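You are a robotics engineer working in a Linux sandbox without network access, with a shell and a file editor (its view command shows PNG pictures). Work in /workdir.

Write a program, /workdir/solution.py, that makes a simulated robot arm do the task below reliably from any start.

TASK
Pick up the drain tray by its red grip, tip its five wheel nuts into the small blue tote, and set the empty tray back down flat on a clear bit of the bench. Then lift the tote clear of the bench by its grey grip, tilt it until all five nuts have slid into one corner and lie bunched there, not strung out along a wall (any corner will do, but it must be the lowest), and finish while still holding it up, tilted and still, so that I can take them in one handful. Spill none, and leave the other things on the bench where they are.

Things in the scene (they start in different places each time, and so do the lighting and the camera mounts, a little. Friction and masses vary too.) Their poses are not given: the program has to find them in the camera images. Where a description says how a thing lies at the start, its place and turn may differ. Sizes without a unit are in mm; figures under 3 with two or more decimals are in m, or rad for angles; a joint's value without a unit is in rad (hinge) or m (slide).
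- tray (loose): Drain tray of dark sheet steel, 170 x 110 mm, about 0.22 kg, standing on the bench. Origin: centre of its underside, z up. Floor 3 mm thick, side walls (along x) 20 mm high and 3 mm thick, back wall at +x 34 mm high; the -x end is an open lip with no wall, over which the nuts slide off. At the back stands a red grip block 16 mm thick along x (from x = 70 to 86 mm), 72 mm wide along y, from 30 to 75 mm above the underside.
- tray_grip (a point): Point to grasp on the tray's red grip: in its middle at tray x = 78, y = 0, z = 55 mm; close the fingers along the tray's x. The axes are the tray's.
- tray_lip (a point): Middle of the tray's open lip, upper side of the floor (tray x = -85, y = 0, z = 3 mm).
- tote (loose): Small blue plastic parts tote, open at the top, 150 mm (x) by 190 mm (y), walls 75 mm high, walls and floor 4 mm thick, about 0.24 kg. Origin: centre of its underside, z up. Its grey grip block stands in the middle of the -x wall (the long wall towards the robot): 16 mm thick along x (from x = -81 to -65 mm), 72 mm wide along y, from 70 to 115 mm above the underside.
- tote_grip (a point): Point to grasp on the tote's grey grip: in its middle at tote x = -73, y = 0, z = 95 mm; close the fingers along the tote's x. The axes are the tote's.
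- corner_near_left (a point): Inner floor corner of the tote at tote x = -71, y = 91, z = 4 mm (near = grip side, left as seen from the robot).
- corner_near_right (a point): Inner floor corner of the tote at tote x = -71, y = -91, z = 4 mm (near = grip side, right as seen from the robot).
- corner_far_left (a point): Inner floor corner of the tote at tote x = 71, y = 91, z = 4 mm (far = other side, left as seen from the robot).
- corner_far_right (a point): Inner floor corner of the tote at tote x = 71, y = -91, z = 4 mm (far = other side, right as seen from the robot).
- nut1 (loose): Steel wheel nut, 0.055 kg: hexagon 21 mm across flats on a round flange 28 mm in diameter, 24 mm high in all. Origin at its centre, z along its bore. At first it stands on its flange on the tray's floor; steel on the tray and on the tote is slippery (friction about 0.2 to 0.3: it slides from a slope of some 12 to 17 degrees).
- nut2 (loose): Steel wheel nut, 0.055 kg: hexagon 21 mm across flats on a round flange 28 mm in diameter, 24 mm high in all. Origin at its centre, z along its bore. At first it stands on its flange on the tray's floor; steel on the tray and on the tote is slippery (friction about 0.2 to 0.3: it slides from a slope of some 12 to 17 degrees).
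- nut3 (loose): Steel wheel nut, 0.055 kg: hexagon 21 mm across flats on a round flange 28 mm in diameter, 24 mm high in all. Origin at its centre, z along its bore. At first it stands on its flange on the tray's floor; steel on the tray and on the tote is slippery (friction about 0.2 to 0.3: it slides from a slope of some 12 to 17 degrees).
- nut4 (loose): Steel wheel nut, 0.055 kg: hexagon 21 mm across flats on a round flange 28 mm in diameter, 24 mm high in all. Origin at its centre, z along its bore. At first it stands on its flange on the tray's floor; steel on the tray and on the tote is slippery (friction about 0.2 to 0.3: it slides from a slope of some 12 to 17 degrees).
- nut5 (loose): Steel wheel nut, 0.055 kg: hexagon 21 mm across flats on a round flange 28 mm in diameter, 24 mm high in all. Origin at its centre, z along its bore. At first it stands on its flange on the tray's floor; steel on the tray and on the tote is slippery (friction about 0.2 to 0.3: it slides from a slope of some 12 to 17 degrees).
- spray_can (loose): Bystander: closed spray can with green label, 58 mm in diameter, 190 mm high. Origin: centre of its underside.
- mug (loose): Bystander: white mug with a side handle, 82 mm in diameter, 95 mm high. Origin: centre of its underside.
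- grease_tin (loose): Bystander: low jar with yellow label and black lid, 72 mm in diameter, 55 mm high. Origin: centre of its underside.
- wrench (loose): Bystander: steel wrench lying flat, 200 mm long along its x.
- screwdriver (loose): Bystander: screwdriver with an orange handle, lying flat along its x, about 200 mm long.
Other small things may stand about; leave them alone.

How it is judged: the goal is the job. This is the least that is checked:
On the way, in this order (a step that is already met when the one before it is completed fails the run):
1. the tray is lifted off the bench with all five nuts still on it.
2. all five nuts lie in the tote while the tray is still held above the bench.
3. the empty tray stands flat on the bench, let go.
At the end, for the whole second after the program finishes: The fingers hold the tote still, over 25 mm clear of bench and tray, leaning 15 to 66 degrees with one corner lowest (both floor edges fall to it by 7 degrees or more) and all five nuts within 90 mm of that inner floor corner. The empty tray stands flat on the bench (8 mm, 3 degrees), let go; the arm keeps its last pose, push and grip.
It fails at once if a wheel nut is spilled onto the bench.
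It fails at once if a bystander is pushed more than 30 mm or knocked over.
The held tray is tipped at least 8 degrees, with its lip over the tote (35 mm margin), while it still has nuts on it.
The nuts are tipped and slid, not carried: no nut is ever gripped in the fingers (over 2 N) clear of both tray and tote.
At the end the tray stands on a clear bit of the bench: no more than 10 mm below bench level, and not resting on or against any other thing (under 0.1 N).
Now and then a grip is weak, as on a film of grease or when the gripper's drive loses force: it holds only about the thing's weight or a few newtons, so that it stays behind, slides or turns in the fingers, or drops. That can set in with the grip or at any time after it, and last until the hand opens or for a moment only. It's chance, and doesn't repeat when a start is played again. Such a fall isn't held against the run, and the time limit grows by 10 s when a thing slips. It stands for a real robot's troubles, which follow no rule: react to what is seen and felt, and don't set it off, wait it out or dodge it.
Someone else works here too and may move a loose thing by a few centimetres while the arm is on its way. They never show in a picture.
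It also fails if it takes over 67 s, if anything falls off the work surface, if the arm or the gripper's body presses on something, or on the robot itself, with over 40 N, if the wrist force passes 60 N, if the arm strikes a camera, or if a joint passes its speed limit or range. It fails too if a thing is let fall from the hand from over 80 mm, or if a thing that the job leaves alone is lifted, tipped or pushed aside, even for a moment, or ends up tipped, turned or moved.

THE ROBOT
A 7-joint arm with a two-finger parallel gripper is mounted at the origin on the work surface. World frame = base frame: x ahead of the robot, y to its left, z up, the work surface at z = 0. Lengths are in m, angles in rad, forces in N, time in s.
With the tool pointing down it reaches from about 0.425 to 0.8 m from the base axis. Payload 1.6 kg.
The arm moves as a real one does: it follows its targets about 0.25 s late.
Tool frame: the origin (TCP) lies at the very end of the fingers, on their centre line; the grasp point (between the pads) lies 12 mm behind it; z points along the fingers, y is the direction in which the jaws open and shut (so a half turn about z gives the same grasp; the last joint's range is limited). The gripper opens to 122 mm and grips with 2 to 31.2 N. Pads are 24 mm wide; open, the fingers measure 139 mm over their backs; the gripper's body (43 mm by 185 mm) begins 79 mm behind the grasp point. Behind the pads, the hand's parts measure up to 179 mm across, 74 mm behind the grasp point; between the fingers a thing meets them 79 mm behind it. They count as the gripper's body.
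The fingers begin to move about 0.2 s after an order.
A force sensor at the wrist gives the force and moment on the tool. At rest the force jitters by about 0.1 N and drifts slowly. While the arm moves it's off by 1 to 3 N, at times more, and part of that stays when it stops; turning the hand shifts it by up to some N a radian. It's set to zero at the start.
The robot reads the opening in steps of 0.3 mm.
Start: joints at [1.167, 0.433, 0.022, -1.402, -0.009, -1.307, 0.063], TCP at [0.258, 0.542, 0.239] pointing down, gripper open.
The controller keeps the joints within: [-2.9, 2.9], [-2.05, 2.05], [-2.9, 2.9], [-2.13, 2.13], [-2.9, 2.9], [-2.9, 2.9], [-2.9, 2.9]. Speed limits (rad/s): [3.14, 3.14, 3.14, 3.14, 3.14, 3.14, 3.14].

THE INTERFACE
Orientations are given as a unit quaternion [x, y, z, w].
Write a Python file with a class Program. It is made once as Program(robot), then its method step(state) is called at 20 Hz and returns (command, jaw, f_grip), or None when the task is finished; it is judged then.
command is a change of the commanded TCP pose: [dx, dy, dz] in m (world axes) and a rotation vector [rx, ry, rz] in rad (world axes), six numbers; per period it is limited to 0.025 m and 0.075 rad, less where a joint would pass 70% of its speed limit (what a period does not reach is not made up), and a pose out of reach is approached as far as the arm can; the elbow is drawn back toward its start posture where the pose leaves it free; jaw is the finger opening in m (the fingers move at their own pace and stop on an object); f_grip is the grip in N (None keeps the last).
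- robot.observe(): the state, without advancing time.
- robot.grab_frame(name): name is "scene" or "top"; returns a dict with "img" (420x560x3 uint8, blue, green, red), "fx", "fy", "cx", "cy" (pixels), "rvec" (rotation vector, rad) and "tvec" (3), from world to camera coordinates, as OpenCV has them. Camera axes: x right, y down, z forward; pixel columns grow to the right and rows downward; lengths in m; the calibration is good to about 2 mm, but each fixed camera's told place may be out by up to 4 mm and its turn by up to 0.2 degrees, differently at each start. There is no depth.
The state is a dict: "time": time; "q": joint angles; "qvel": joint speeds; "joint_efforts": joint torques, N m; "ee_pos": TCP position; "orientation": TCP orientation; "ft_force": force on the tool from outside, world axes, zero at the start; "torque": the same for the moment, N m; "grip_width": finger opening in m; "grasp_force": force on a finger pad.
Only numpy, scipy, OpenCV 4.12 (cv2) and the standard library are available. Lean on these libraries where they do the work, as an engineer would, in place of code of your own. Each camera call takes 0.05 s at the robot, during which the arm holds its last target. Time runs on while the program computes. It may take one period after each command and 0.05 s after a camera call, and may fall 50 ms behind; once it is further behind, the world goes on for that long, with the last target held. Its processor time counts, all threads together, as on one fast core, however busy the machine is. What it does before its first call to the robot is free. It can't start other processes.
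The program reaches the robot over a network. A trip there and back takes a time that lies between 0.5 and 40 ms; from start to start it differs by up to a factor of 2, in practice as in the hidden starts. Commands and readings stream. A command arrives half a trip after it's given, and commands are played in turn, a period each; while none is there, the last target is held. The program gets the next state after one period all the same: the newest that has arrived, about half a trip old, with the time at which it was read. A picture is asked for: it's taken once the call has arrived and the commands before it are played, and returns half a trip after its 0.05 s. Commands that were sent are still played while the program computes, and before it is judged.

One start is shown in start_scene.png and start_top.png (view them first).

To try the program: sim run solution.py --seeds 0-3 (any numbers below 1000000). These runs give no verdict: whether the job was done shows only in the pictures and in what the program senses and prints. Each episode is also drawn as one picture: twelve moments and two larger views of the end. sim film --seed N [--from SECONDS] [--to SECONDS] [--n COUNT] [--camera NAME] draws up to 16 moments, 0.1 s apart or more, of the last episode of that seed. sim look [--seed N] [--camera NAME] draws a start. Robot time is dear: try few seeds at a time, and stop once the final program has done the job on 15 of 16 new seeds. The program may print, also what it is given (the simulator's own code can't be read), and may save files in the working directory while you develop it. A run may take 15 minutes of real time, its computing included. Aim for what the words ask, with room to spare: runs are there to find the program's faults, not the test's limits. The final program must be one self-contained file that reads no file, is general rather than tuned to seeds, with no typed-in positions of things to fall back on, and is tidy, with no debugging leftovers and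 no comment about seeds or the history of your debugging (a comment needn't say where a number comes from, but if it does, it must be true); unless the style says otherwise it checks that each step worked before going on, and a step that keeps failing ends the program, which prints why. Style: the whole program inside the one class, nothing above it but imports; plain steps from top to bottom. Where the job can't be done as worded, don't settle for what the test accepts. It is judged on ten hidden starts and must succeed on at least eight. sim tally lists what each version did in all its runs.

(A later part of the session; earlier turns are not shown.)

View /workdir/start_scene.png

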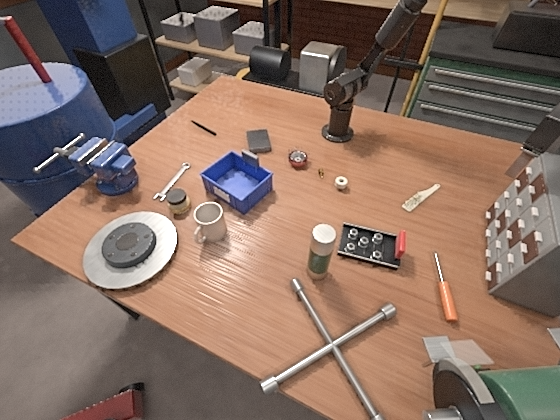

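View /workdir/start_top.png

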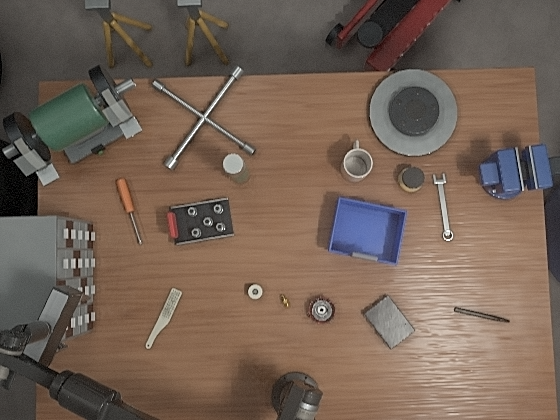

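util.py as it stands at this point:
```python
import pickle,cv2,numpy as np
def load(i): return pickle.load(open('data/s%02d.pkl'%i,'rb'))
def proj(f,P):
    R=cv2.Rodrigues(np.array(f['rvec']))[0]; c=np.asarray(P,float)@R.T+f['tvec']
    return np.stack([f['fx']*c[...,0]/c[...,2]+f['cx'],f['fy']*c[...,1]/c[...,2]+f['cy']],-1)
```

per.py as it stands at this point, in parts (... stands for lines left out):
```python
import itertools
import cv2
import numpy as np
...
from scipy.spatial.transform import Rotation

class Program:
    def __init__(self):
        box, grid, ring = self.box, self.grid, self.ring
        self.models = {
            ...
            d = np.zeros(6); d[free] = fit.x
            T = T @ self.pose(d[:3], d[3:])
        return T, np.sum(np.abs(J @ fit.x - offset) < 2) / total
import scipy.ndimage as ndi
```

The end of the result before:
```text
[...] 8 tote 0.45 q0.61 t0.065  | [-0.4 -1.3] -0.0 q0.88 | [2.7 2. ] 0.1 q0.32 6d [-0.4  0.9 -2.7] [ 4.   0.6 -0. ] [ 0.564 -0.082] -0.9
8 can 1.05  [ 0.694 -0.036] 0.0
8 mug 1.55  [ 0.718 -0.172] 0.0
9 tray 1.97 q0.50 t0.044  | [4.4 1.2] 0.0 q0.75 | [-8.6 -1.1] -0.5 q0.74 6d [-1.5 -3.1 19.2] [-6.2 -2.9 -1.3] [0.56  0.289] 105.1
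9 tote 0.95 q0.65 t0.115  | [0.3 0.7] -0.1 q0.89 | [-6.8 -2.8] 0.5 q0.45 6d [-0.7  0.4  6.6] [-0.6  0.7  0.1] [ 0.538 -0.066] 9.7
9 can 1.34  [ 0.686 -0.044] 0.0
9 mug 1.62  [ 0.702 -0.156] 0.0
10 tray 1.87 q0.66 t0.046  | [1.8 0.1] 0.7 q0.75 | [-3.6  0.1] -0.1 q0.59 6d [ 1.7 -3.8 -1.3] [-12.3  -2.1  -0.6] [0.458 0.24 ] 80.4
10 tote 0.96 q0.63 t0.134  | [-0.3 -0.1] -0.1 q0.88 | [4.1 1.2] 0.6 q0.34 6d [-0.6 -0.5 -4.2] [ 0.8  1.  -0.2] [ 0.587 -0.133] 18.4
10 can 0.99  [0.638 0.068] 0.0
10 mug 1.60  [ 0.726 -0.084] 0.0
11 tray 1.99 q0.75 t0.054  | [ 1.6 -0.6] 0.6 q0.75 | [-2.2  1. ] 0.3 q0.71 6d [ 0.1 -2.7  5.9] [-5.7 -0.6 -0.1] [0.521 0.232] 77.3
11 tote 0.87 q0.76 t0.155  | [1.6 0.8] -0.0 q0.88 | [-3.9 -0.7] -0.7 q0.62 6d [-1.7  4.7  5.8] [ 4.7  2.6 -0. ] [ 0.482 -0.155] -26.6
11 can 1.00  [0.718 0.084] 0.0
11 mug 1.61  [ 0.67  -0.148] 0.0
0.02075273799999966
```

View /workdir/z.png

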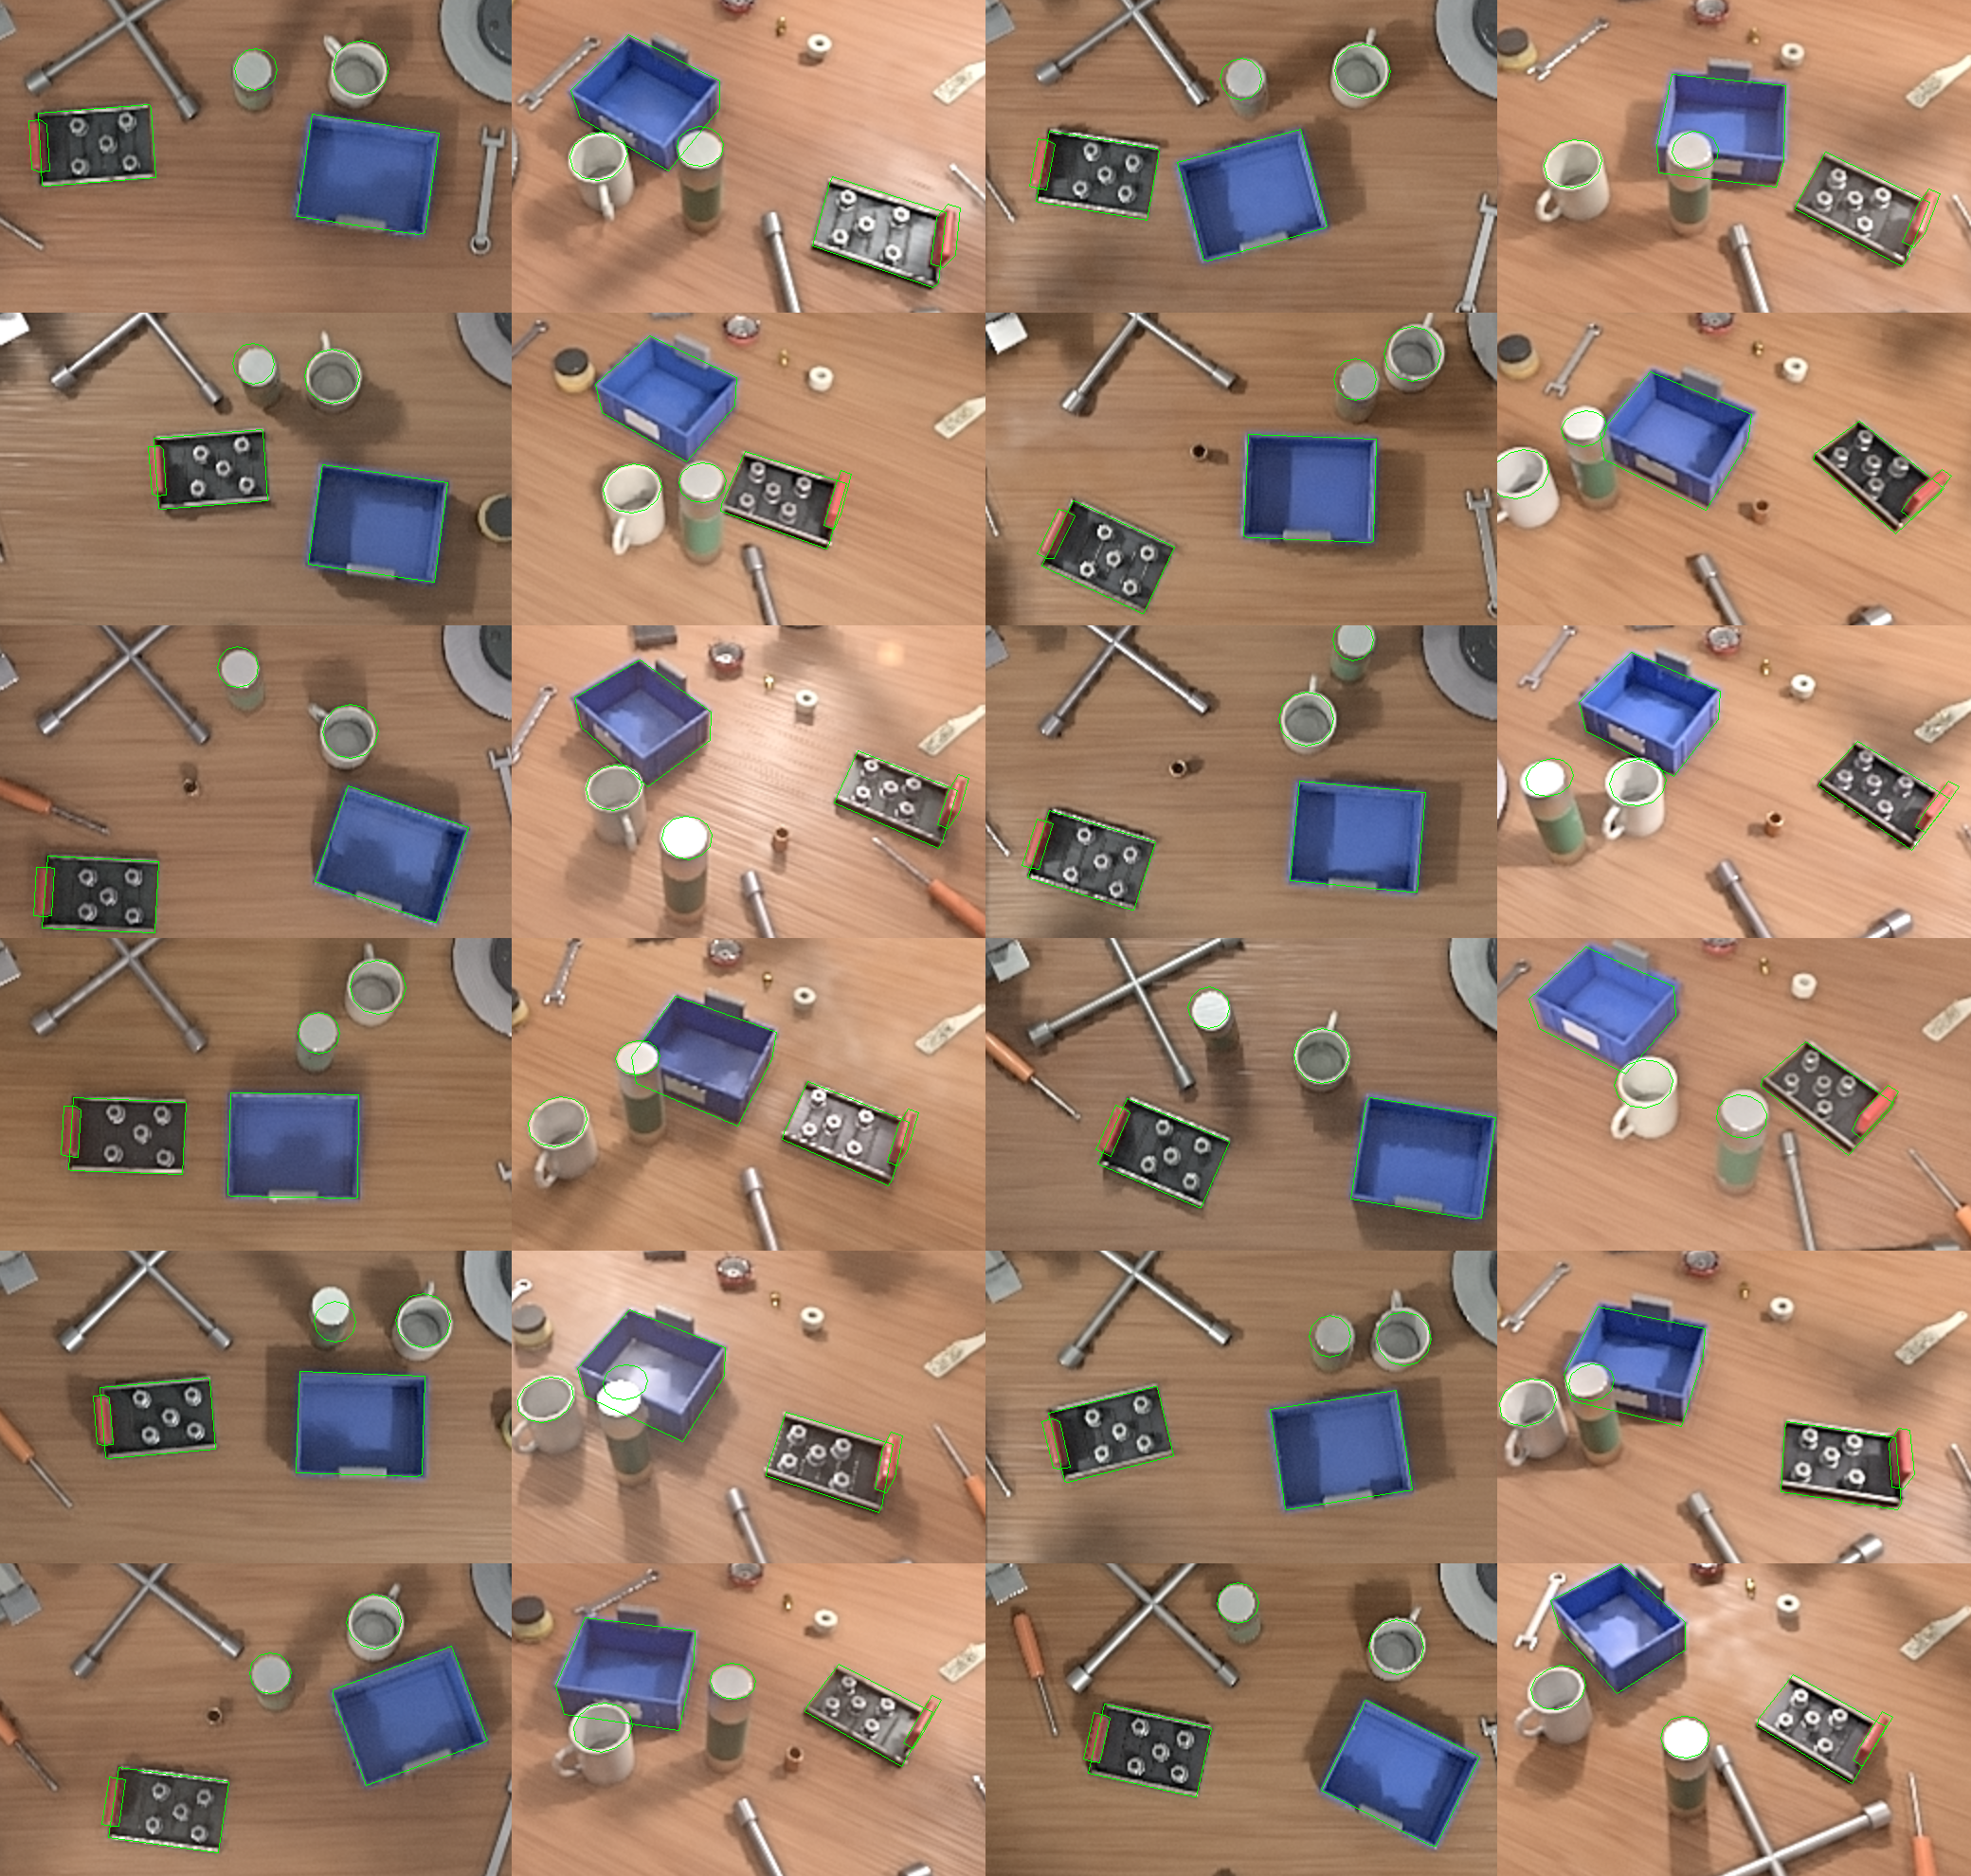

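```bash
cd /workdir; cp per.py v1.py; sed -i 's/^import scipy.ndimage as ndi//; s/^import itertools/import itertools\nimport scipy.ndimage as ndi/; s/def __init__(self):/def __init__(self, robot):\n        self.robot=robot; self.steps=self.job(); self.jaw=.06; self.shift={"top":np.zeros(3),"scene":np.zeros(3)}/' v1.py
cat >> v1.py <<'E'
    def step(self, state):
        self.state = state
        return next(self.steps, None)
    def hand(self):
        return self.pose(self.state["ee_pos"], Rotation.from_quat(self.state["orientation"]).as_rotvec())
    def gap(self, A, B):
        return np.r_[B[:3, 3] - A[:3, 3], Rotation.from_matrix(B[:3, :3] @ A[:3, :3].T).as_rotvec()]
    def blend(self, A, B, s):
        d = s * self.gap(A, B)
        T = self.pose(rotvec=d[3:]) @ A
        T[:3, 3] = A[:3, 3] + d[:3]
        return T
    def follow(self, path, dur):
        n = max(int(dur * 20), 1)
        for u in np.arange(1, n + 1) / n:
            T = path(u**3 * (10 - 15 * u + 6 * u * u))
            d, self.aim = self.gap(self.aim, T), T
            yield d, self.jaw, 31.
    def move(self, B, dur):
        A = self.aim
        yield from self.follow(lambda s: self.blend(A, B, s), dur)
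    def wait(self, t):
        for _ in range(int(t * 20)): yield np.zeros(6), self.jaw, 31.
    def settle(self):
        yield from self.wait(.45)
        e = self.gap(self.hand(), self.aim); print('%.2f'%self.state['time'],'err',(e*1e3).round(1))
        for _ in range(4): yield e / 4, self.jaw, 31.
        yield from self.wait(.4)
        e = self.gap(self.hand(), self.aim); print('   then',(e*1e3).round(1))
    def look(self):
        return [self.view(self.robot.grab_frame(n)) for n in ("top", "scene")]
    def grasp(self, T, p):
        c = [T @ self.pose(p) @ self.pose(rotvec=(0,0,a)) @ self.pose(rotvec=(np.pi,0,0)) @ self.pose((0,0,.012)) for a in (np.pi/2,-np.pi/2)]
        return min(c, key=lambda G: abs(self.gap(self.aim,G)[5]))
    def job(self):
        P=self.pose; up=lambda z:P((0,0,z)); inv=np.linalg.inv
        self.aim = self.hand()
        V = self.look()
        tray, tote = (self.refine(V, n, self.search(V, n)[0])[0] for n in ("tray", "tote"))
        G = self.grasp(tray, (.078, 0, .055))
        mid=up(.2)@G
        yield from self.move(mid, 2.2)
        yield from self.move(up(.06)@G, 1.2)
        yield from self.settle(); self.look()
        yield from self.move(G, 1.)
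        yield from self.settle(); self.look()
        self.jaw=0
        yield from self.wait(1.2); self.look()
        H = inv(tray) @ G
        yield from self.move(up(.1)@G, 1.5)
        yield from self.settle(); self.look()
        def pour(a):
            z = max(.05, .1 - .093*np.tan(a)*1.1)
            return tote @ P((0,0,z),(0,0,np.pi/2)) @ P(rotvec=(0,-a,0)) @ P((.085,0,0)) @ H
        yield from self.move(pour(0), 2.5)
        yield from self.settle(); self.look()
        yield from self.follow(lambda s: pour(s*.52), 3.)
        yield from self.wait(.8); self.look()
        yield from self.follow(lambda s: pour((1-s)*.52), 1.3)
        yield from self.move(up(.1)@G, 1.8)
        yield from self.settle(); self.look()
        yield from self.move(G, 1.5)
        yield from self.wait(.5)
        self.jaw=.06
        yield from self.wait(.8)
        yield from self.move(up(.13)@G, 1.)
        G = self.grasp(tote, (-.073, 0, .095)); H = inv(tote)@G
        yield from self.move(up(.06)@G, 2.2)
        yield from self.settle(); self.look()
        yield from self.move(G, 1.)
        yield from self.settle(); self.look()
        self.jaw=0
        yield from self.wait(1.2)
        yield from self.move(up(.05)@G, 1.)
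        yield from self.settle(); self.look()
        def tilt(a,d):
            T = tote @ P((-.073,0,.095)) @ P(rotvec=(-a*np.sin(d),a*np.cos(d),0)) @ P((.073,0,-.095))
            return up(.05-self.apply(T,self.models['tote']['parts'][0][1])[:,2].min())@T@H
        yield from self.follow(lambda s: tilt(s*.75,1.0), 3.)
        yield from self.wait(.5); self.look()
        yield from self.follow(lambda s: tilt(.75,1.0-s*.215), 1.)
        yield from self.settle(); self.look()
        yield from self.wait(.5)
E
cat > wrap.txt <<'E'

import pickle as _pk, os as _os
_Base = Program
class _Robot:
    def __init__(s, r, o): s.r=r; s.o=o
    def observe(s): return s.r.observe()
    def grab_frame(s, n):
        f=s.r.grab_frame(n); o=s.o
        o._frames.append(dict(name=n, f=f, st=o._log[-1] if o._log else None, things={k:np.copy(v) for k,v in getattr(o,'at',{}).items()}, held=getattr(o,'held',None), in_hand=getattr(o,'in_hand',None))); return f
class Program(_Base):
    def __init__(s, robot):
        s._log=[]; s._frames=[]
        _os.makedirs('logs',exist_ok=True)
        k=0
        while True:
            try: s._f=open('logs/r%03d.pkl'%k,'xb'); break
            except FileExistsError: k+=1
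        print('log',k); s._n=0
        super().__init__(_Robot(robot,s))
    def step(s, st):
        s._log.append(dict(st))
        out=super().step(st)
        s._log[-1].update(aim=s.aim.copy(), jaw=s.jaw, held=getattr(s,'held',None))
        _pk.dump(('s',s._log[-1]),s._f)
        for f in s._frames: _pk.dump(('f',f),s._f)
        s._frames=[]; s._f.flush()
        return out
E
cat >> util.py <<'E'
def rlog(k):
    S=[];F=[]
    with open('logs/r%03d.pkl'%k,'rb') as f:
        while True:
            try: t,x=pickle.load(f)
            except Exception: break
            (S if t=='s' else F).append(x)
    return S,F
E
cat v1.py wrap.txt > dev.py; time sim run dev.py --seeds 0
```

```text
seed 0: ran (42.83 s, 0.05 s of it while the program computed)
  peaks (forces smoothed over 0.04 s; joint_speed as a share of its limit): {'wrist_N': 5.76, 'joint_speed': 0.26}
  printed:
    log 0
    4.00 err [-2.4  2.1 -6.6  8.4  6.5 -1.3]
       then [-0.   0.2  0.4  0.8 -0.  -0.1]
    6.16 err [-0.  -0.1 -0.2 -0.4  0.5 -0.1]
       then [ 0.2  0.1  1.   0.6 -0.8  0. ]
    10.11 err [ 0.2  0.1  0.9  0.4 -0.7 -0. ]
       then [-0.1 -0.1 -0.4 -0.3  0.4  0.1]
    13.76 err [-0.7  1.3 -0.4 -0.8  0.1  3.3]
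       then [ 1.  -1.2 -0.7 -0.1  1.1 -3.4]
    21.92 err [ 1.4 -2.1 -0.   0.3  0.1 -5. ]
       then [-1.8  1.6  0.3  0.3  0.1  3.6]
    29.07 err [-0.8  0.9 -0.  -0.  -0.1  2.5]
       then [-0.  -0.1  0.1 -0.1 -0.1 -0.5]
    31.23 err [-0.1 -0.2 -0.2 -0.1  0.2 -0.7]
       then [ 0.1 -0.1  0.4 -0.2 -0.3 -0.1]
    34.58 err [ 0.5 -0.2  0.6  0.7 -0.7  0.4]
       then [-0.3  0.4 -0.2 -0.5  0.2 -0.1]
    40.33 err [-0.4 -0.8 -0.2 -0.5  0.9 -2.7]
       then [-0.2  1.  -0.1 -0.6 -0.8  1.9]
seed 0 drawn, picture: /workdir/pics/film_13_0.png
1 run

real	1m17.053s
user	0m0.026s
sys	0m0.016s
```

View /workdir/pics/film_13_0.png

```bash
cd /workdir; cat > dump.py <<'E'
from util import *
import sys
np.set_printoptions(suppress=True,linewidth=200)
k=int(sys.argv[1]);S,F=rlog(k)
a,b,n=(float(x) for x in (sys.argv[2:5] or (0,99,8)))
for s in [s for s in S if a<=s['time']<=b][::int(n)]:
    print('%5.2f'%s['time'],s['ee_pos'].round(3),'F',s['ft_force'].round(1),'M',s['torque'].round(2),'w %.1f g %.1f'%(s['grip_width']*1e3,s['grasp_force']),'q',s['q'].round(1),s.get('held') or '')
E
cat > frames.py <<'E'
from util import *
import sys
S,F=rlog(int(sys.argv[1]))
t=[]
for a,b in zip(F[::2],F[1::2]):
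    im=np.hstack([a['f']['img'][100:340,120:420],b['f']['img'][80:320,150:450]]).copy()
    cv2.putText(im,'%d %.1f'%(len(t),a['st']['time'] if a['st'] else 0),(3,15),0,.5,(0,255,255));t.append(im)
while len(t)%3:t.append(0*t[0])
cv2.imwrite('z.png',np.vstack([np.hstack(t[i:i+3]) for i in range(0,len(t),3)]))
E
python3 dump.py 0; python3 frames.py 0; sim tally
```

View /workdir/z.png

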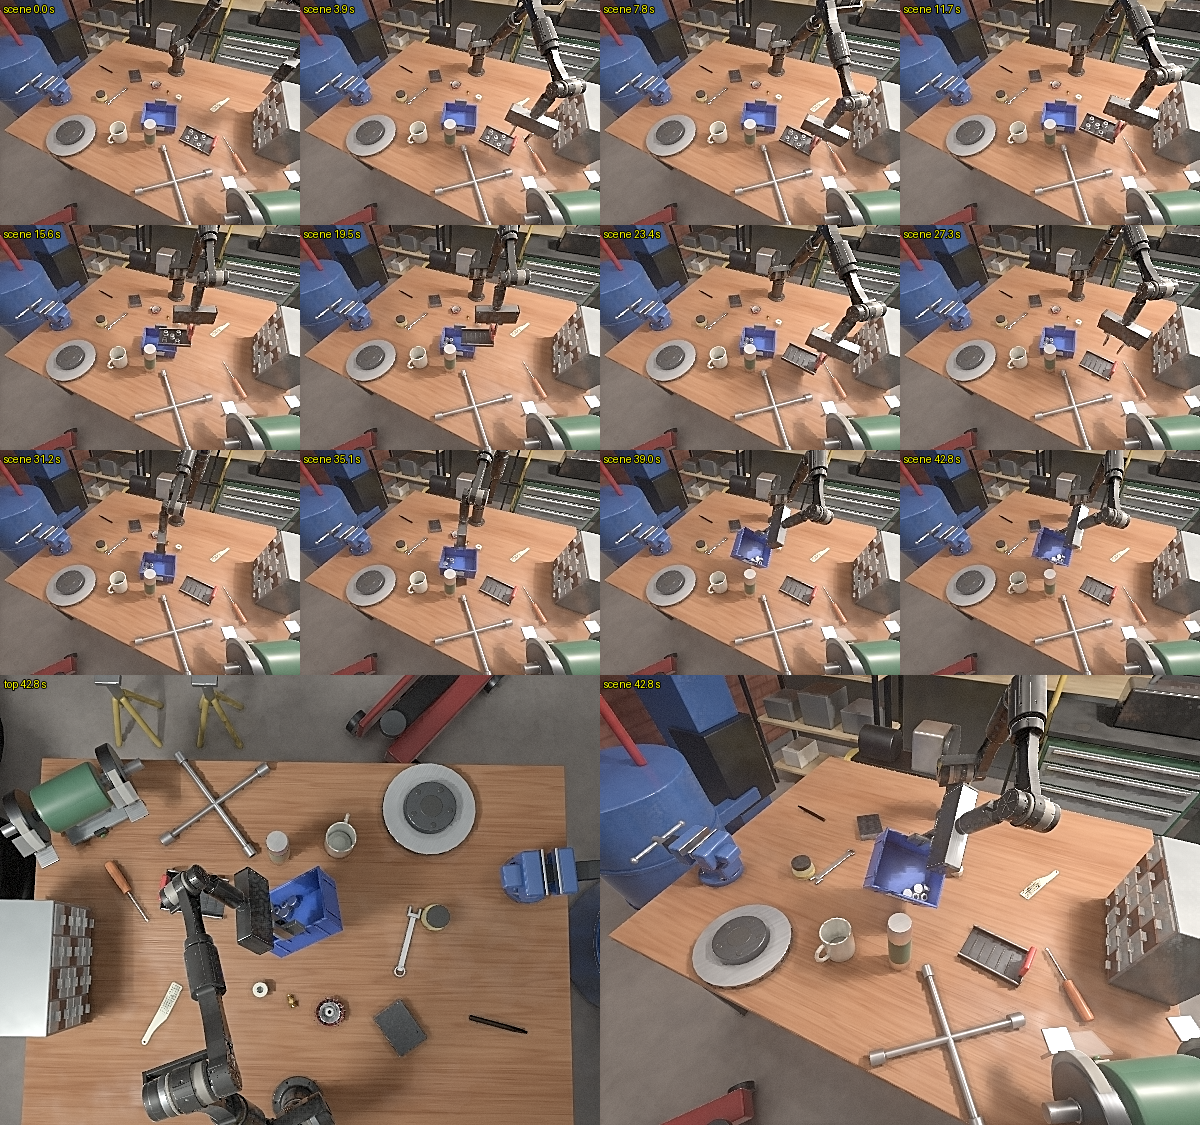

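```text
 0.00 [0.255 0.544 0.232] F [0. 0. 0.] M [-0. -0. -0.] w 122.1 g 0.0 q [ 1.2  0.4  0.  -1.4 -0.  -1.3  0.1] 
 0.55 [0.256 0.543 0.233] F [-0.1  0.1  0.5] M [ 0.01 -0.01  0.01] w 91.1 g 0.0 q [ 1.2  0.4  0.  -1.4 -0.  -1.3  0.1] 
 0.95 [0.295 0.522 0.239] F [-0.4 -0.6 -0.2] M [0.01 0.   0.  ] w 60.2 g 0.0 q [ 1.1  0.4 -0.  -1.4  0.  -1.3  0.1] 
 1.35 [0.379 0.474 0.249] F [ 0.5  0.9 -1. ] M [-0.   -0.03 -0.01] w 59.8 g 0.0 q [ 1.   0.5 -0.1 -1.3  0.  -1.3  0.3] 
 1.75 [0.48  0.419 0.253] F [ 1.8 -0.3  0.4] M [-0.03 -0.06 -0.02] w 59.8 g 0.0 q [ 0.9  0.5 -0.2 -1.2  0.1 -1.4  0.5] 
 2.15 [0.552 0.376 0.256] F [ 1.6 -1.1  0.2] M [-0.04 -0.07 -0.02] w 59.8 g 0.0 q [ 0.7  0.6 -0.2 -1.1  0.1 -1.4  0.7] 
 2.55 [0.57  0.371 0.25 ] F [ 2.2 -2.1  0.7] M [-0.06 -0.08 -0.04] w 59.8 g 0.0 q [ 0.7  0.6 -0.2 -1.1  0.1 -1.4  0.7] 
 2.95 [0.571 0.372 0.223] F [ 2.6 -2.   1.4] M [-0.06 -0.06 -0.03] w 59.8 g 0.0 q [ 0.7  0.6 -0.1 -1.1  0.1 -1.4  0.7] 
 3.35 [0.571 0.372 0.148] F [ 1.8 -3.1  0.7] M [-0.05 -0.07 -0.03] w 59.8 g 0.0 q [ 0.7  0.7 -0.1 -1.2  0.1 -1.2  0.7] 
 3.75 [0.571 0.371 0.112] F [ 2.2 -2.   0.4] M [-0.06 -0.07 -0.03] w 59.8 g 0.0 q [ 0.7  0.7 -0.1 -1.3  0.  -1.1  0.7] 
 4.15 [0.571 0.371 0.108] F [ 2.2 -2.1  0.8] M [-0.06 -0.07 -0.02] w 59.8 g 0.0 q [ 0.7  0.7 -0.1 -1.3  0.  -1.1  0.8] 
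 4.55 [0.569 0.373 0.103] F [ 2.4 -1.8  0.7] M [-0.06 -0.07 -0.02] w 59.8 g 0.0 q [ 0.7  0.7 -0.  -1.3  0.  -1.1  0.8] 
 5.06 [0.568 0.373 0.1  ] F [ 2.2 -2.2  0.6] M [-0.06 -0.08 -0.03] w 59.8 g 0.0 q [ 0.6  0.7 -0.  -1.3  0.  -1.1  0.8] 
 5.46 [0.569 0.373 0.072] F [ 1.7 -2.2  1. ] M [-0.06 -0.08 -0.03] w 59.8 g 0.0 q [ 0.6  0.7 -0.  -1.4  0.  -1.1  0.8] 
 5.86 [0.568 0.373 0.045] F [ 2.2 -2.1  0.6] M [-0.06 -0.07 -0.02] w 59.8 g 0.0 q [ 0.6  0.8 -0.  -1.4  0.  -1.   0.8] 
 6.26 [0.568 0.373 0.043] F [ 2.1 -2.1  0.7] M [-0.07 -0.07 -0.02] w 59.8 g 0.0 q [ 0.6  0.8 -0.  -1.4  0.  -1.   0.8] 
 6.66 [0.568 0.373 0.042] F [ 2.3 -1.9  0.8] M [-0.06 -0.08 -0.03] w 59.8 g 0.0 q [ 0.6  0.8  0.  -1.4 -0.  -1.   0.8] 
 7.16 [0.568 0.373 0.042] F [ 2.2 -1.8  0.9] M [-0.06 -0.08 -0.03] w 47.9 g 0.0 q [ 0.6  0.8  0.  -1.4 -0.  -1.   0.8] 
 7.56 [0.568 0.373 0.041] F [ 1.9 -2.3  1.8] M [ 0.02 -0.04 -0.02] w 16.0 g 31.0 q [ 0.6  0.8  0.  -1.4 -0.  -1.   0.8] 
 7.96 [0.568 0.373 0.041] F [ 1.3 -2.4  3.6] M [-0.    0.04 -0.01] w 16.0 g 31.0 q [ 0.6  0.8  0.  -1.4 -0.  -1.   0.8] 
 8.46 [0.568 0.373 0.041] F [ 2.4 -2.  -1.1] M [-0.04 -0.06  0.01] w 16.0 g 31.0 q [ 0.6  0.7  0.  -1.4 -0.  -1.   0.8] 
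 8.86 [0.565 0.373 0.059] F [ 1.7 -2.1 -6. ] M [ 0.31 -0.13 -0.04] w 16.0 g 31.0 q [ 0.6  0.7  0.  -1.4 -0.  -1.   0.8] 
 9.26 [0.568 0.373 0.106] F [ 2.4 -2.1 -4.4] M [ 0.3  -0.12 -0.01] w 16.0 g 31.0 q [ 0.6  0.7  0.  -1.3 -0.  -1.1  0.8] 
 9.66 [0.568 0.373 0.137] F [ 2.5 -2.5 -4.1] M [ 0.28 -0.11 -0.02] w 16.0 g 31.0 q [ 0.6  0.7  0.  -1.3 -0.  -1.2  0.8] 
10.06 [0.568 0.373 0.142] F [ 2.3 -1.9 -4.5] M [ 0.29 -0.12 -0.03] w 16.0 g 31.0 q [ 0.6  0.7  0.  -1.3 -0.  -1.2  0.8] 
10.46 [0.568 0.373 0.143] F [ 2.2 -2.  -4.6] M [ 0.31 -0.11 -0.04] w 16.0 g 31.0 q [ 0.6  0.7  0.  -1.3 -0.  -1.2  0.8] 
10.96 [0.569 0.373 0.143] F [ 2.2 -2.  -4.7] M [ 0.3  -0.1  -0.02] w 16.0 g 31.0 q [ 0.6  0.7  0.  -1.3 -0.  -1.2  0.8] 
11.36 [0.569 0.371 0.146] F [ 2.1 -2.2 -4.2] M [ 0.3  -0.12 -0.03] w 16.0 g 31.0 q [ 0.6  0.6  0.  -1.3 -0.  -1.2  0.8] 
11.76 [0.554 0.351 0.144] F [ 2.4 -2.2 -4.2] M [ 0.32 -0.08 -0.03] w 16.0 g 31.0 q [ 0.6  0.6  0.  -1.4 -0.  -1.2  0.7] 
12.16 [0.534 0.308 0.145] F [ 2.4 -1.4 -5.3] M [ 0.31 -0.04 -0.01] w 16.0 g 31.0 q [ 0.5  0.5  0.  -1.5 -0.  -1.1  0.6] 
12.56 [0.508 0.262 0.145] F [ 2.1 -0.3 -4.5] M [ 0.31  0.02 -0.02] w 16.0 g 31.0 q [ 0.5  0.4  0.  -1.6 -0.  -1.1  0.4] 
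12.96 [0.489 0.228 0.145] F [ 2.  -1.4 -3.9] M [ 0.29  0.05 -0.03] w 16.0 g 31.0 q [ 0.5  0.4  0.  -1.7 -0.  -1.   0.3] 
13.36 [0.483 0.21  0.144] F [ 2.  -1.1 -4.7] M [ 0.31  0.05 -0.02] w 16.0 g 31.0 q [ 0.5  0.4  0.  -1.8 -0.  -1.   0.2] 
13.76 [0.481 0.209 0.143] F [ 1.9 -0.9 -4.6] M [ 0.34  0.05 -0.02] w 16.0 g 31.0 q [ 0.5  0.4  0.  -1.8 -0.  -1.   0.2] 
14.16 [0.48  0.212 0.144] F [ 1.8 -0.7 -4.5] M [ 0.33  0.06 -0.01] w 16.0 g 31.0 q [ 0.5  0.4  0.  -1.8 -0.  -1.   0.2] 
14.67 [0.479 0.211 0.144] F [ 1.8 -1.1 -4.5] M [ 0.31  0.07 -0.01] w 16.0 g 31.0 q [ 0.5  0.4  0.  -1.8 -0.  -1.   0.2] 
15.07 [0.478 0.213 0.144] F [ 1.6 -0.9 -4.5] M [ 0.3   0.07 -0.02] w 16.0 g 31.0 q [ 0.5  0.4  0.  -1.8  0.  -1.   0.2] 
15.47 [0.481 0.207 0.144] F [ 1.9 -1.  -4.7] M [ 0.22  0.01 -0.02] w 16.0 g 31.0 q [ 0.4  0.4  0.  -1.8  0.1 -1.   0.1] 
15.87 [0.483 0.202 0.15 ] F [ 2.  -0.5 -4.7] M [ 0.09 -0.01 -0.03] w 16.0 g 31.0 q [ 0.3  0.4  0.  -1.7  0.2 -1.   0. ] 
16.27 [0.485 0.194 0.156] F [ 2.  -1.2 -4.5] M [-0.08 -0.06 -0.03] w 16.0 g 31.0 q [ 0.2  0.4  0.  -1.7  0.3 -1.1 -0.1] 
16.67 [0.489 0.181 0.164] F [ 1.7 -0.7 -2.1] M [-0.25 -0.1  -0.03] w 16.0 g 31.0 q [ 0.1  0.4  0.1 -1.7  0.4 -1.1 -0.3] 
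17.07 [0.491 0.173 0.164] F [ 1.9 -1.5 -1.5] M [-0.4  -0.15 -0.04] w 16.0 g 31.0 q [ 0.1  0.4  0.1 -1.7  0.5 -1.2 -0.4] 
17.47 [0.493 0.168 0.168] F [ 2.  -1.1 -1.8] M [-0.43 -0.16 -0.03] w 16.0 g 31.0 q [ 0.   0.4  0.1 -1.7  0.5 -1.2 -0.4] 
17.87 [0.491 0.174 0.168] F [ 1.8 -0.9 -1.5] M [-0.44 -0.17 -0.03] w 16.0 g 31.0 q [ 0.   0.4  0.1 -1.7  0.5 -1.2 -0.4] 
18.27 [0.492 0.17  0.168] F [ 1.7 -1.  -1.6] M [-0.43 -0.15 -0.03] w 16.0 g 31.0 q [ 0.   0.4  0.1 -1.7  0.5 -1.2 -0.4] 
18.77 [0.496 0.168 0.166] F [ 2.2 -0.6 -0.3] M [-0.28 -0.2  -0.08] w 16.0 g 31.0 q [ 0.   0.4  0.1 -1.7  0.5 -1.2 -0.4] 
19.17 [0.486 0.191 0.154] F [ 1.7 -1.7 -1.1] M [-0.25 -0.13 -0.03] w 16.0 g 31.0 q [ 0.2  0.4  0.1 -1.7  0.3 -1.1 -0.2] 
19.57 [0.477 0.218 0.147] F [ 1.9 -0.8 -1.9] M [ 0.01 -0.06 -0.02] w 16.0 g 31.0 q [ 0.4  0.4  0.  -1.7  0.1 -1.   0.1] 
19.97 [0.479 0.214 0.144] F [ 1.9 -1.4 -1.5] M [ 0.06 -0.04 -0.02] w 16.0 g 31.0 q [ 0.5  0.4  0.  -1.8  0.  -1.   0.2] 
20.37 [0.492 0.228 0.142] F [ 1.7 -2.  -1.4] M [ 0.06 -0.04 -0.01] w 16.0 g 31.0 q [ 0.5  0.4 -0.  -1.7  0.  -1.   0.3] 
20.77 [0.522 0.284 0.142] F [ 0.9 -1.6 -2.6] M [ 0.07 -0.04 -0.01] w 16.0 g 31.0 q [ 0.6  0.5 -0.  -1.6  0.  -1.1  0.5] 
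21.17 [0.554 0.345 0.142] F [ 3.2 -1.9 -1.6] M [ 0.08 -0.1  -0.03] w 16.0 g 31.0 q [ 0.6  0.6 -0.  -1.4  0.  -1.2  0.7] 
21.57 [0.566 0.372 0.143] F [ 2.5 -1.7 -2.1] M [ 0.02 -0.1  -0.03] w 16.0 g 31.0 q [ 0.6  0.7 -0.  -1.3  0.  -1.2  0.8] 
21.97 [0.567 0.376 0.143] F [ 2.1 -1.9 -1.7] M [ 0.06 -0.08 -0.03] w 16.0 g 31.0 q [ 0.6  0.7  0.  -1.3 -0.  -1.2  0.8] 
22.37 [0.569 0.373 0.143] F [ 2.2 -1.4 -1.8] M [ 0.05 -0.08 -0.02] w 16.0 g 31.0 q [ 0.6  0.7  0.  -1.3 -0.  -1.2  0.8] 
22.87 [0.57  0.372 0.143] F [ 2.5 -1.6 -1.8] M [ 0.06 -0.08 -0.03] w 16.0 g 31.0 q [ 0.6  0.7  0.  -1.3 -0.  -1.2  0.8] 
23.27 [0.57  0.373 0.13 ] F [ 1.7 -2.2 -1.3] M [ 0.03 -0.06 -0.03] w 16.0 g 31.0 q [ 0.6  0.7  0.  -1.3 -0.  -1.2  0.8] 
23.67 [0.569 0.373 0.085] F [ 0.6 -1.6 -2.2] M [ 0.06 -0.07 -0.03] w 16.0 g 31.0 q [ 0.6  0.7  0.  -1.3 -0.  -1.1  0.8] 
24.07 [0.569 0.372 0.05 ] F [ 1.7 -1.5 -2.5] M [ 0.06 -0.09 -0.03] w 16.0 g 31.0 q [ 0.6  0.7  0.  -1.4 -0.  -1.   0.8] 
24.47 [0.569 0.373 0.044] F [ 2.1 -2.1 -1.6] M [ 0.05 -0.09 -0.03] w 16.0 g 31.0 q [ 0.6  0.7  0.  -1.4 -0.  -1.   0.8] 
24.87 [0.569 0.372 0.044] F [ 2.1 -2.1  0.9] M [-0.07 -0.08 -0.04] w 20.1 g 0.0 q [ 0.6  0.7  0.  -1.4 -0.  -1.   0.8] 
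25.27 [0.57  0.373 0.043] F [ 2.3 -2.3  0.5] M [-0.06 -0.09 -0.03] w 59.8 g 0.0 q [ 0.6  0.7  0.  -1.4 -0.  -1.   0.8] 
25.67 [0.569 0.373 0.043] F [ 2.2 -2.   0.9] M [-0.05 -0.08 -0.03] w 59.8 g 0.0 q [ 0.6  0.7  0.  -1.4 -0.  -1.   0.8] 
26.07 [0.569 0.372 0.086] F [ 1.8 -2.6  1.8] M [-0.04 -0.09 -0.03] w 59.8 g 0.0 q [ 0.6  0.7  0.  -1.3 -0.  -1.1  0.8] 
26.47 [0.569 0.372 0.158] F [ 2.5 -2.1  1.2] M [-0.07 -0.08 -0.02] w 59.8 g 0.0 q [ 0.6  0.6  0.  -1.3 -0.  -1.2  0.8] 
26.87 [0.569 0.371 0.174] F [ 1.8 -1.2  1. ] M [-0.01 -0.11 -0.03] w 59.8 g 0.0 q [ 0.6  0.6  0.  -1.3 -0.  -1.3  0.8] 
27.27 [0.553 0.325 0.17 ] F [ 2.9 -2.3  0.5] M [-0.05 -0.09 -0.03] w 59.8 g 0.0 q [ 0.6  0.6 -0.  -1.4  0.  -1.2  0.9] 
27.67 [0.522 0.229 0.162] F [ 1.3 -2.7  0.1] M [-0.09 -0.08 -0.03] w 59.8 g 0.0 q [ 0.5  0.5 -0.1 -1.6  0.1 -1.1  1.1] 
28.07 [0.487 0.119 0.153] F [ 1.4 -4.1  1.8] M [-0.13 -0.06 -0.05] w 59.8 g 0.0 q [ 0.5  0.4 -0.2 -1.8  0.1 -1.   1.2] 
28.47 [0.463 0.049 0.145] F [ 0.4 -5.2  0.4] M [-0.16 -0.03 -0.05] w 59.8 g 0.0 q [ 0.4  0.3 -0.3 -1.9  0.1 -1.   1.3] 
28.87 [0.457 0.032 0.143] F [ 0.7 -4.6  0.8] M [-0.16 -0.04 -0.05] w 59.8 g 0.0 q [ 0.4  0.3 -0.3 -1.9  0.1 -1.   1.3] 
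29.27 [0.456 0.033 0.143] F [ 1.  -4.6  0.8] M [-0.15 -0.03 -0.04] w 59.8 g 0.0 q [ 0.4  0.3 -0.3 -1.9  0.1 -1.   1.3] 
29.67 [0.456 0.034 0.143] F [ 1.  -4.5  0.6] M [-0.14 -0.04 -0.04] w 59.8 g 0.0 q [ 0.4  0.3 -0.3 -1.9  0.1 -1.   1.3] 
30.18 [0.456 0.034 0.14 ] F [ 1.2 -4.5  1.3] M [-0.14 -0.04 -0.05] w 59.8 g 0.0 q [ 0.3  0.3 -0.2 -1.9  0.1 -1.   1.4] 
30.57 [0.456 0.034 0.107] F [ 1.3 -5.4  0.5] M [-0.14 -0.04 -0.04] w 59.8 g 0.0 q [ 0.3  0.3 -0.2 -1.9  0.1 -0.9  1.3] 
30.98 [0.456 0.034 0.085] F [ 0.7 -4.5  1. ] M [-0.15 -0.03 -0.05] w 59.8 g 0.0 q [ 0.3  0.4 -0.2 -2.   0.1 -0.8  1.3] 
31.38 [0.456 0.034 0.083] F [ 1.1 -4.5  0.7] M [-0.14 -0.04 -0.05] w 59.8 g 0.0 q [ 0.3  0.4 -0.2 -2.   0.1 -0.8  1.3] 
31.77 [0.456 0.034 0.083] F [ 1.1 -4.5  0.9] M [-0.14 -0.04 -0.04] w 59.8 g 0.0 q [ 0.3  0.4 -0.2 -2.   0.1 -0.8  1.3] 
32.27 [0.455 0.034 0.082] F [ 1.  -4.4  0.8] M [-0.14 -0.04 -0.04] w 38.8 g 0.0 q [ 0.3  0.4 -0.2 -2.   0.1 -0.8  1.3] 
32.67 [0.455 0.033 0.082] F [ 0.  -4.7  3.6] M [-0.18  0.17 -0.14] w 16.0 g 30.9 q [ 0.3  0.4 -0.2 -2.   0.1 -0.8  1.3] 
33.08 [0.455 0.033 0.082] F [ 0.1 -5.1  3.9] M [-0.28  0.18 -0.16] w 16.0 g 30.9 q [ 0.3  0.4 -0.2 -2.   0.1 -0.8  1.3] 
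33.48 [0.456 0.033 0.082] F [ 1.3 -5.4  0.8] M [-0.31 -0.03 -0.17] w 16.0 g 30.9 q [ 0.3  0.4 -0.2 -2.   0.1 -0.8  1.3] 
33.88 [0.454 0.034 0.108] F [ 2.1 -5.1 -3.6] M [-0.02  0.23  0.03] w 16.0 g 31.0 q [ 0.3  0.3 -0.2 -1.9  0.1 -0.9  1.3] 
34.27 [0.455 0.034 0.13 ] F [ 1.1 -4.6 -4.2] M [-0.07  0.36 -0.04] w 16.0 g 31.0 q [ 0.3  0.3 -0.2 -1.9  0.1 -0.9  1.4] 
34.67 [0.455 0.034 0.132] F [ 1.  -4.3 -4.2] M [-0.05  0.35 -0.04] w 16.0 g 31.0 q [ 0.3  0.3 -0.2 -1.9  0.1 -0.9  1.4] 
35.08 [0.456 0.033 0.133] F [ 1.1 -4.5 -4.4] M [-0.06  0.35 -0.04] w 16.0 g 31.0 q [ 0.3  0.3 -0.2 -1.9  0.1 -0.9  1.4] 
35.58 [0.456 0.033 0.134] F [ 1.1 -4.6 -4.3] M [-0.06  0.35 -0.04] w 16.0 g 31.0 q [ 0.3  0.3 -0.2 -1.9  0.1 -0.9  1.4] 
35.98 [0.456 0.031 0.137] F [ 1.1 -4.9 -4.3] M [-0.05  0.35 -0.06] w 16.0 g 31.0 q [ 0.3  0.3 -0.2 -1.9  0.  -1.   1.4] 
36.38 [0.456 0.034 0.153] F [ 0.8 -4.6 -4.4] M [ 0.11  0.31 -0.04] w 16.0 g 31.0 q [ 0.4  0.3 -0.2 -1.9 -0.1 -1.   1.5] 
36.77 [0.457 0.033 0.175] F [ 0.4 -3.9 -3.4] M [ 0.35  0.31 -0.05] w 16.0 g 31.0 q [ 0.4  0.3 -0.2 -1.8 -0.2 -1.2  1.6] 
37.17 [0.457 0.032 0.196] F [ 0.9 -5.  -3.1] M [ 0.41  0.17 -0.02] w 16.0 g 31.0 q [ 0.5  0.4 -0.2 -1.7 -0.3 -1.3  1.7] 
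37.58 [0.455 0.032 0.211] F [ 1.  -4.7 -3.4] M [ 0.62  0.11 -0.01] w 16.0 g 31.0 q [ 0.6  0.4 -0.2 -1.7 -0.4 -1.4  1.8] 
37.98 [0.454 0.025 0.217] F [ 1.4 -4.4 -3.1] M [0.81 0.   0.01] w 16.0 g 31.0 q [ 0.6  0.5 -0.2 -1.7 -0.4 -1.5  1.8] 
38.38 [0.454 0.026 0.22 ] F [ 1.2 -4.4 -3.1] M [ 0.88 -0.01  0.02] w 16.0 g 31.0 q [ 0.6  0.5 -0.2 -1.7 -0.5 -1.5  1.8] 
38.77 [0.454 0.026 0.22 ] F [ 1.2 -4.2 -3.1] M [ 0.89 -0.01  0.01] w 16.0 g 31.0 q [ 0.6  0.5 -0.2 -1.7 -0.5 -1.5  1.8] 
39.28 [0.454 0.026 0.221] F [ 1.1 -4.2 -3.1] M [ 0.89 -0.05  0.03] w 16.0 g 31.0 q [ 0.6  0.5 -0.2 -1.7 -0.5 -1.5  1.8] 
39.68 [0.453 0.026 0.226] F [ 1.4 -3.9 -3. ] M [ 0.87 -0.17  0.02] w 16.0 g 31.0 q [ 0.6  0.5 -0.2 -1.6 -0.4 -1.6  1.8] 
40.08 [0.452 0.024 0.228] F [ 0.7 -4.1 -3.9] M [ 0.91 -0.26  0.02] w 16.0 g 31.0 q [ 0.5  0.5 -0.2 -1.6 -0.4 -1.6  1.7] 
40.48 [0.452 0.027 0.228] F [ 1.2 -4.4 -3.2] M [ 0.8  -0.28  0.04] w 16.0 g 31.0 q [ 0.5  0.5 -0.2 -1.6 -0.4 -1.7  1.7] 
40.88 [0.452 0.025 0.228] F [ 0.9 -4.2 -3.3] M [ 0.78 -0.26  0.04] w 16.0 g 31.0 q [ 0.5  0.5 -0.2 -1.6 -0.4 -1.7  1.7] 
41.38 [0.452 0.026 0.228] F [ 1.1 -4.2 -3.4] M [ 0.8  -0.29  0.04] w 16.0 g 31.0 q [ 0.5  0.5 -0.2 -1.6 -0.4 -1.7  1.7] 
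version 1, grab.py: 12 runs, on seeds 0-11; peak wrist force 1 N, highest fall 0 mm, largest shift of a thing to be left alone 0 mm
version 2, dev.py: 1 runs, on seeds 0; peak wrist force 6 N, highest fall 46 mm, largest shift of a thing to be left alone 0 mm
The program as it stands hasn't run.
```

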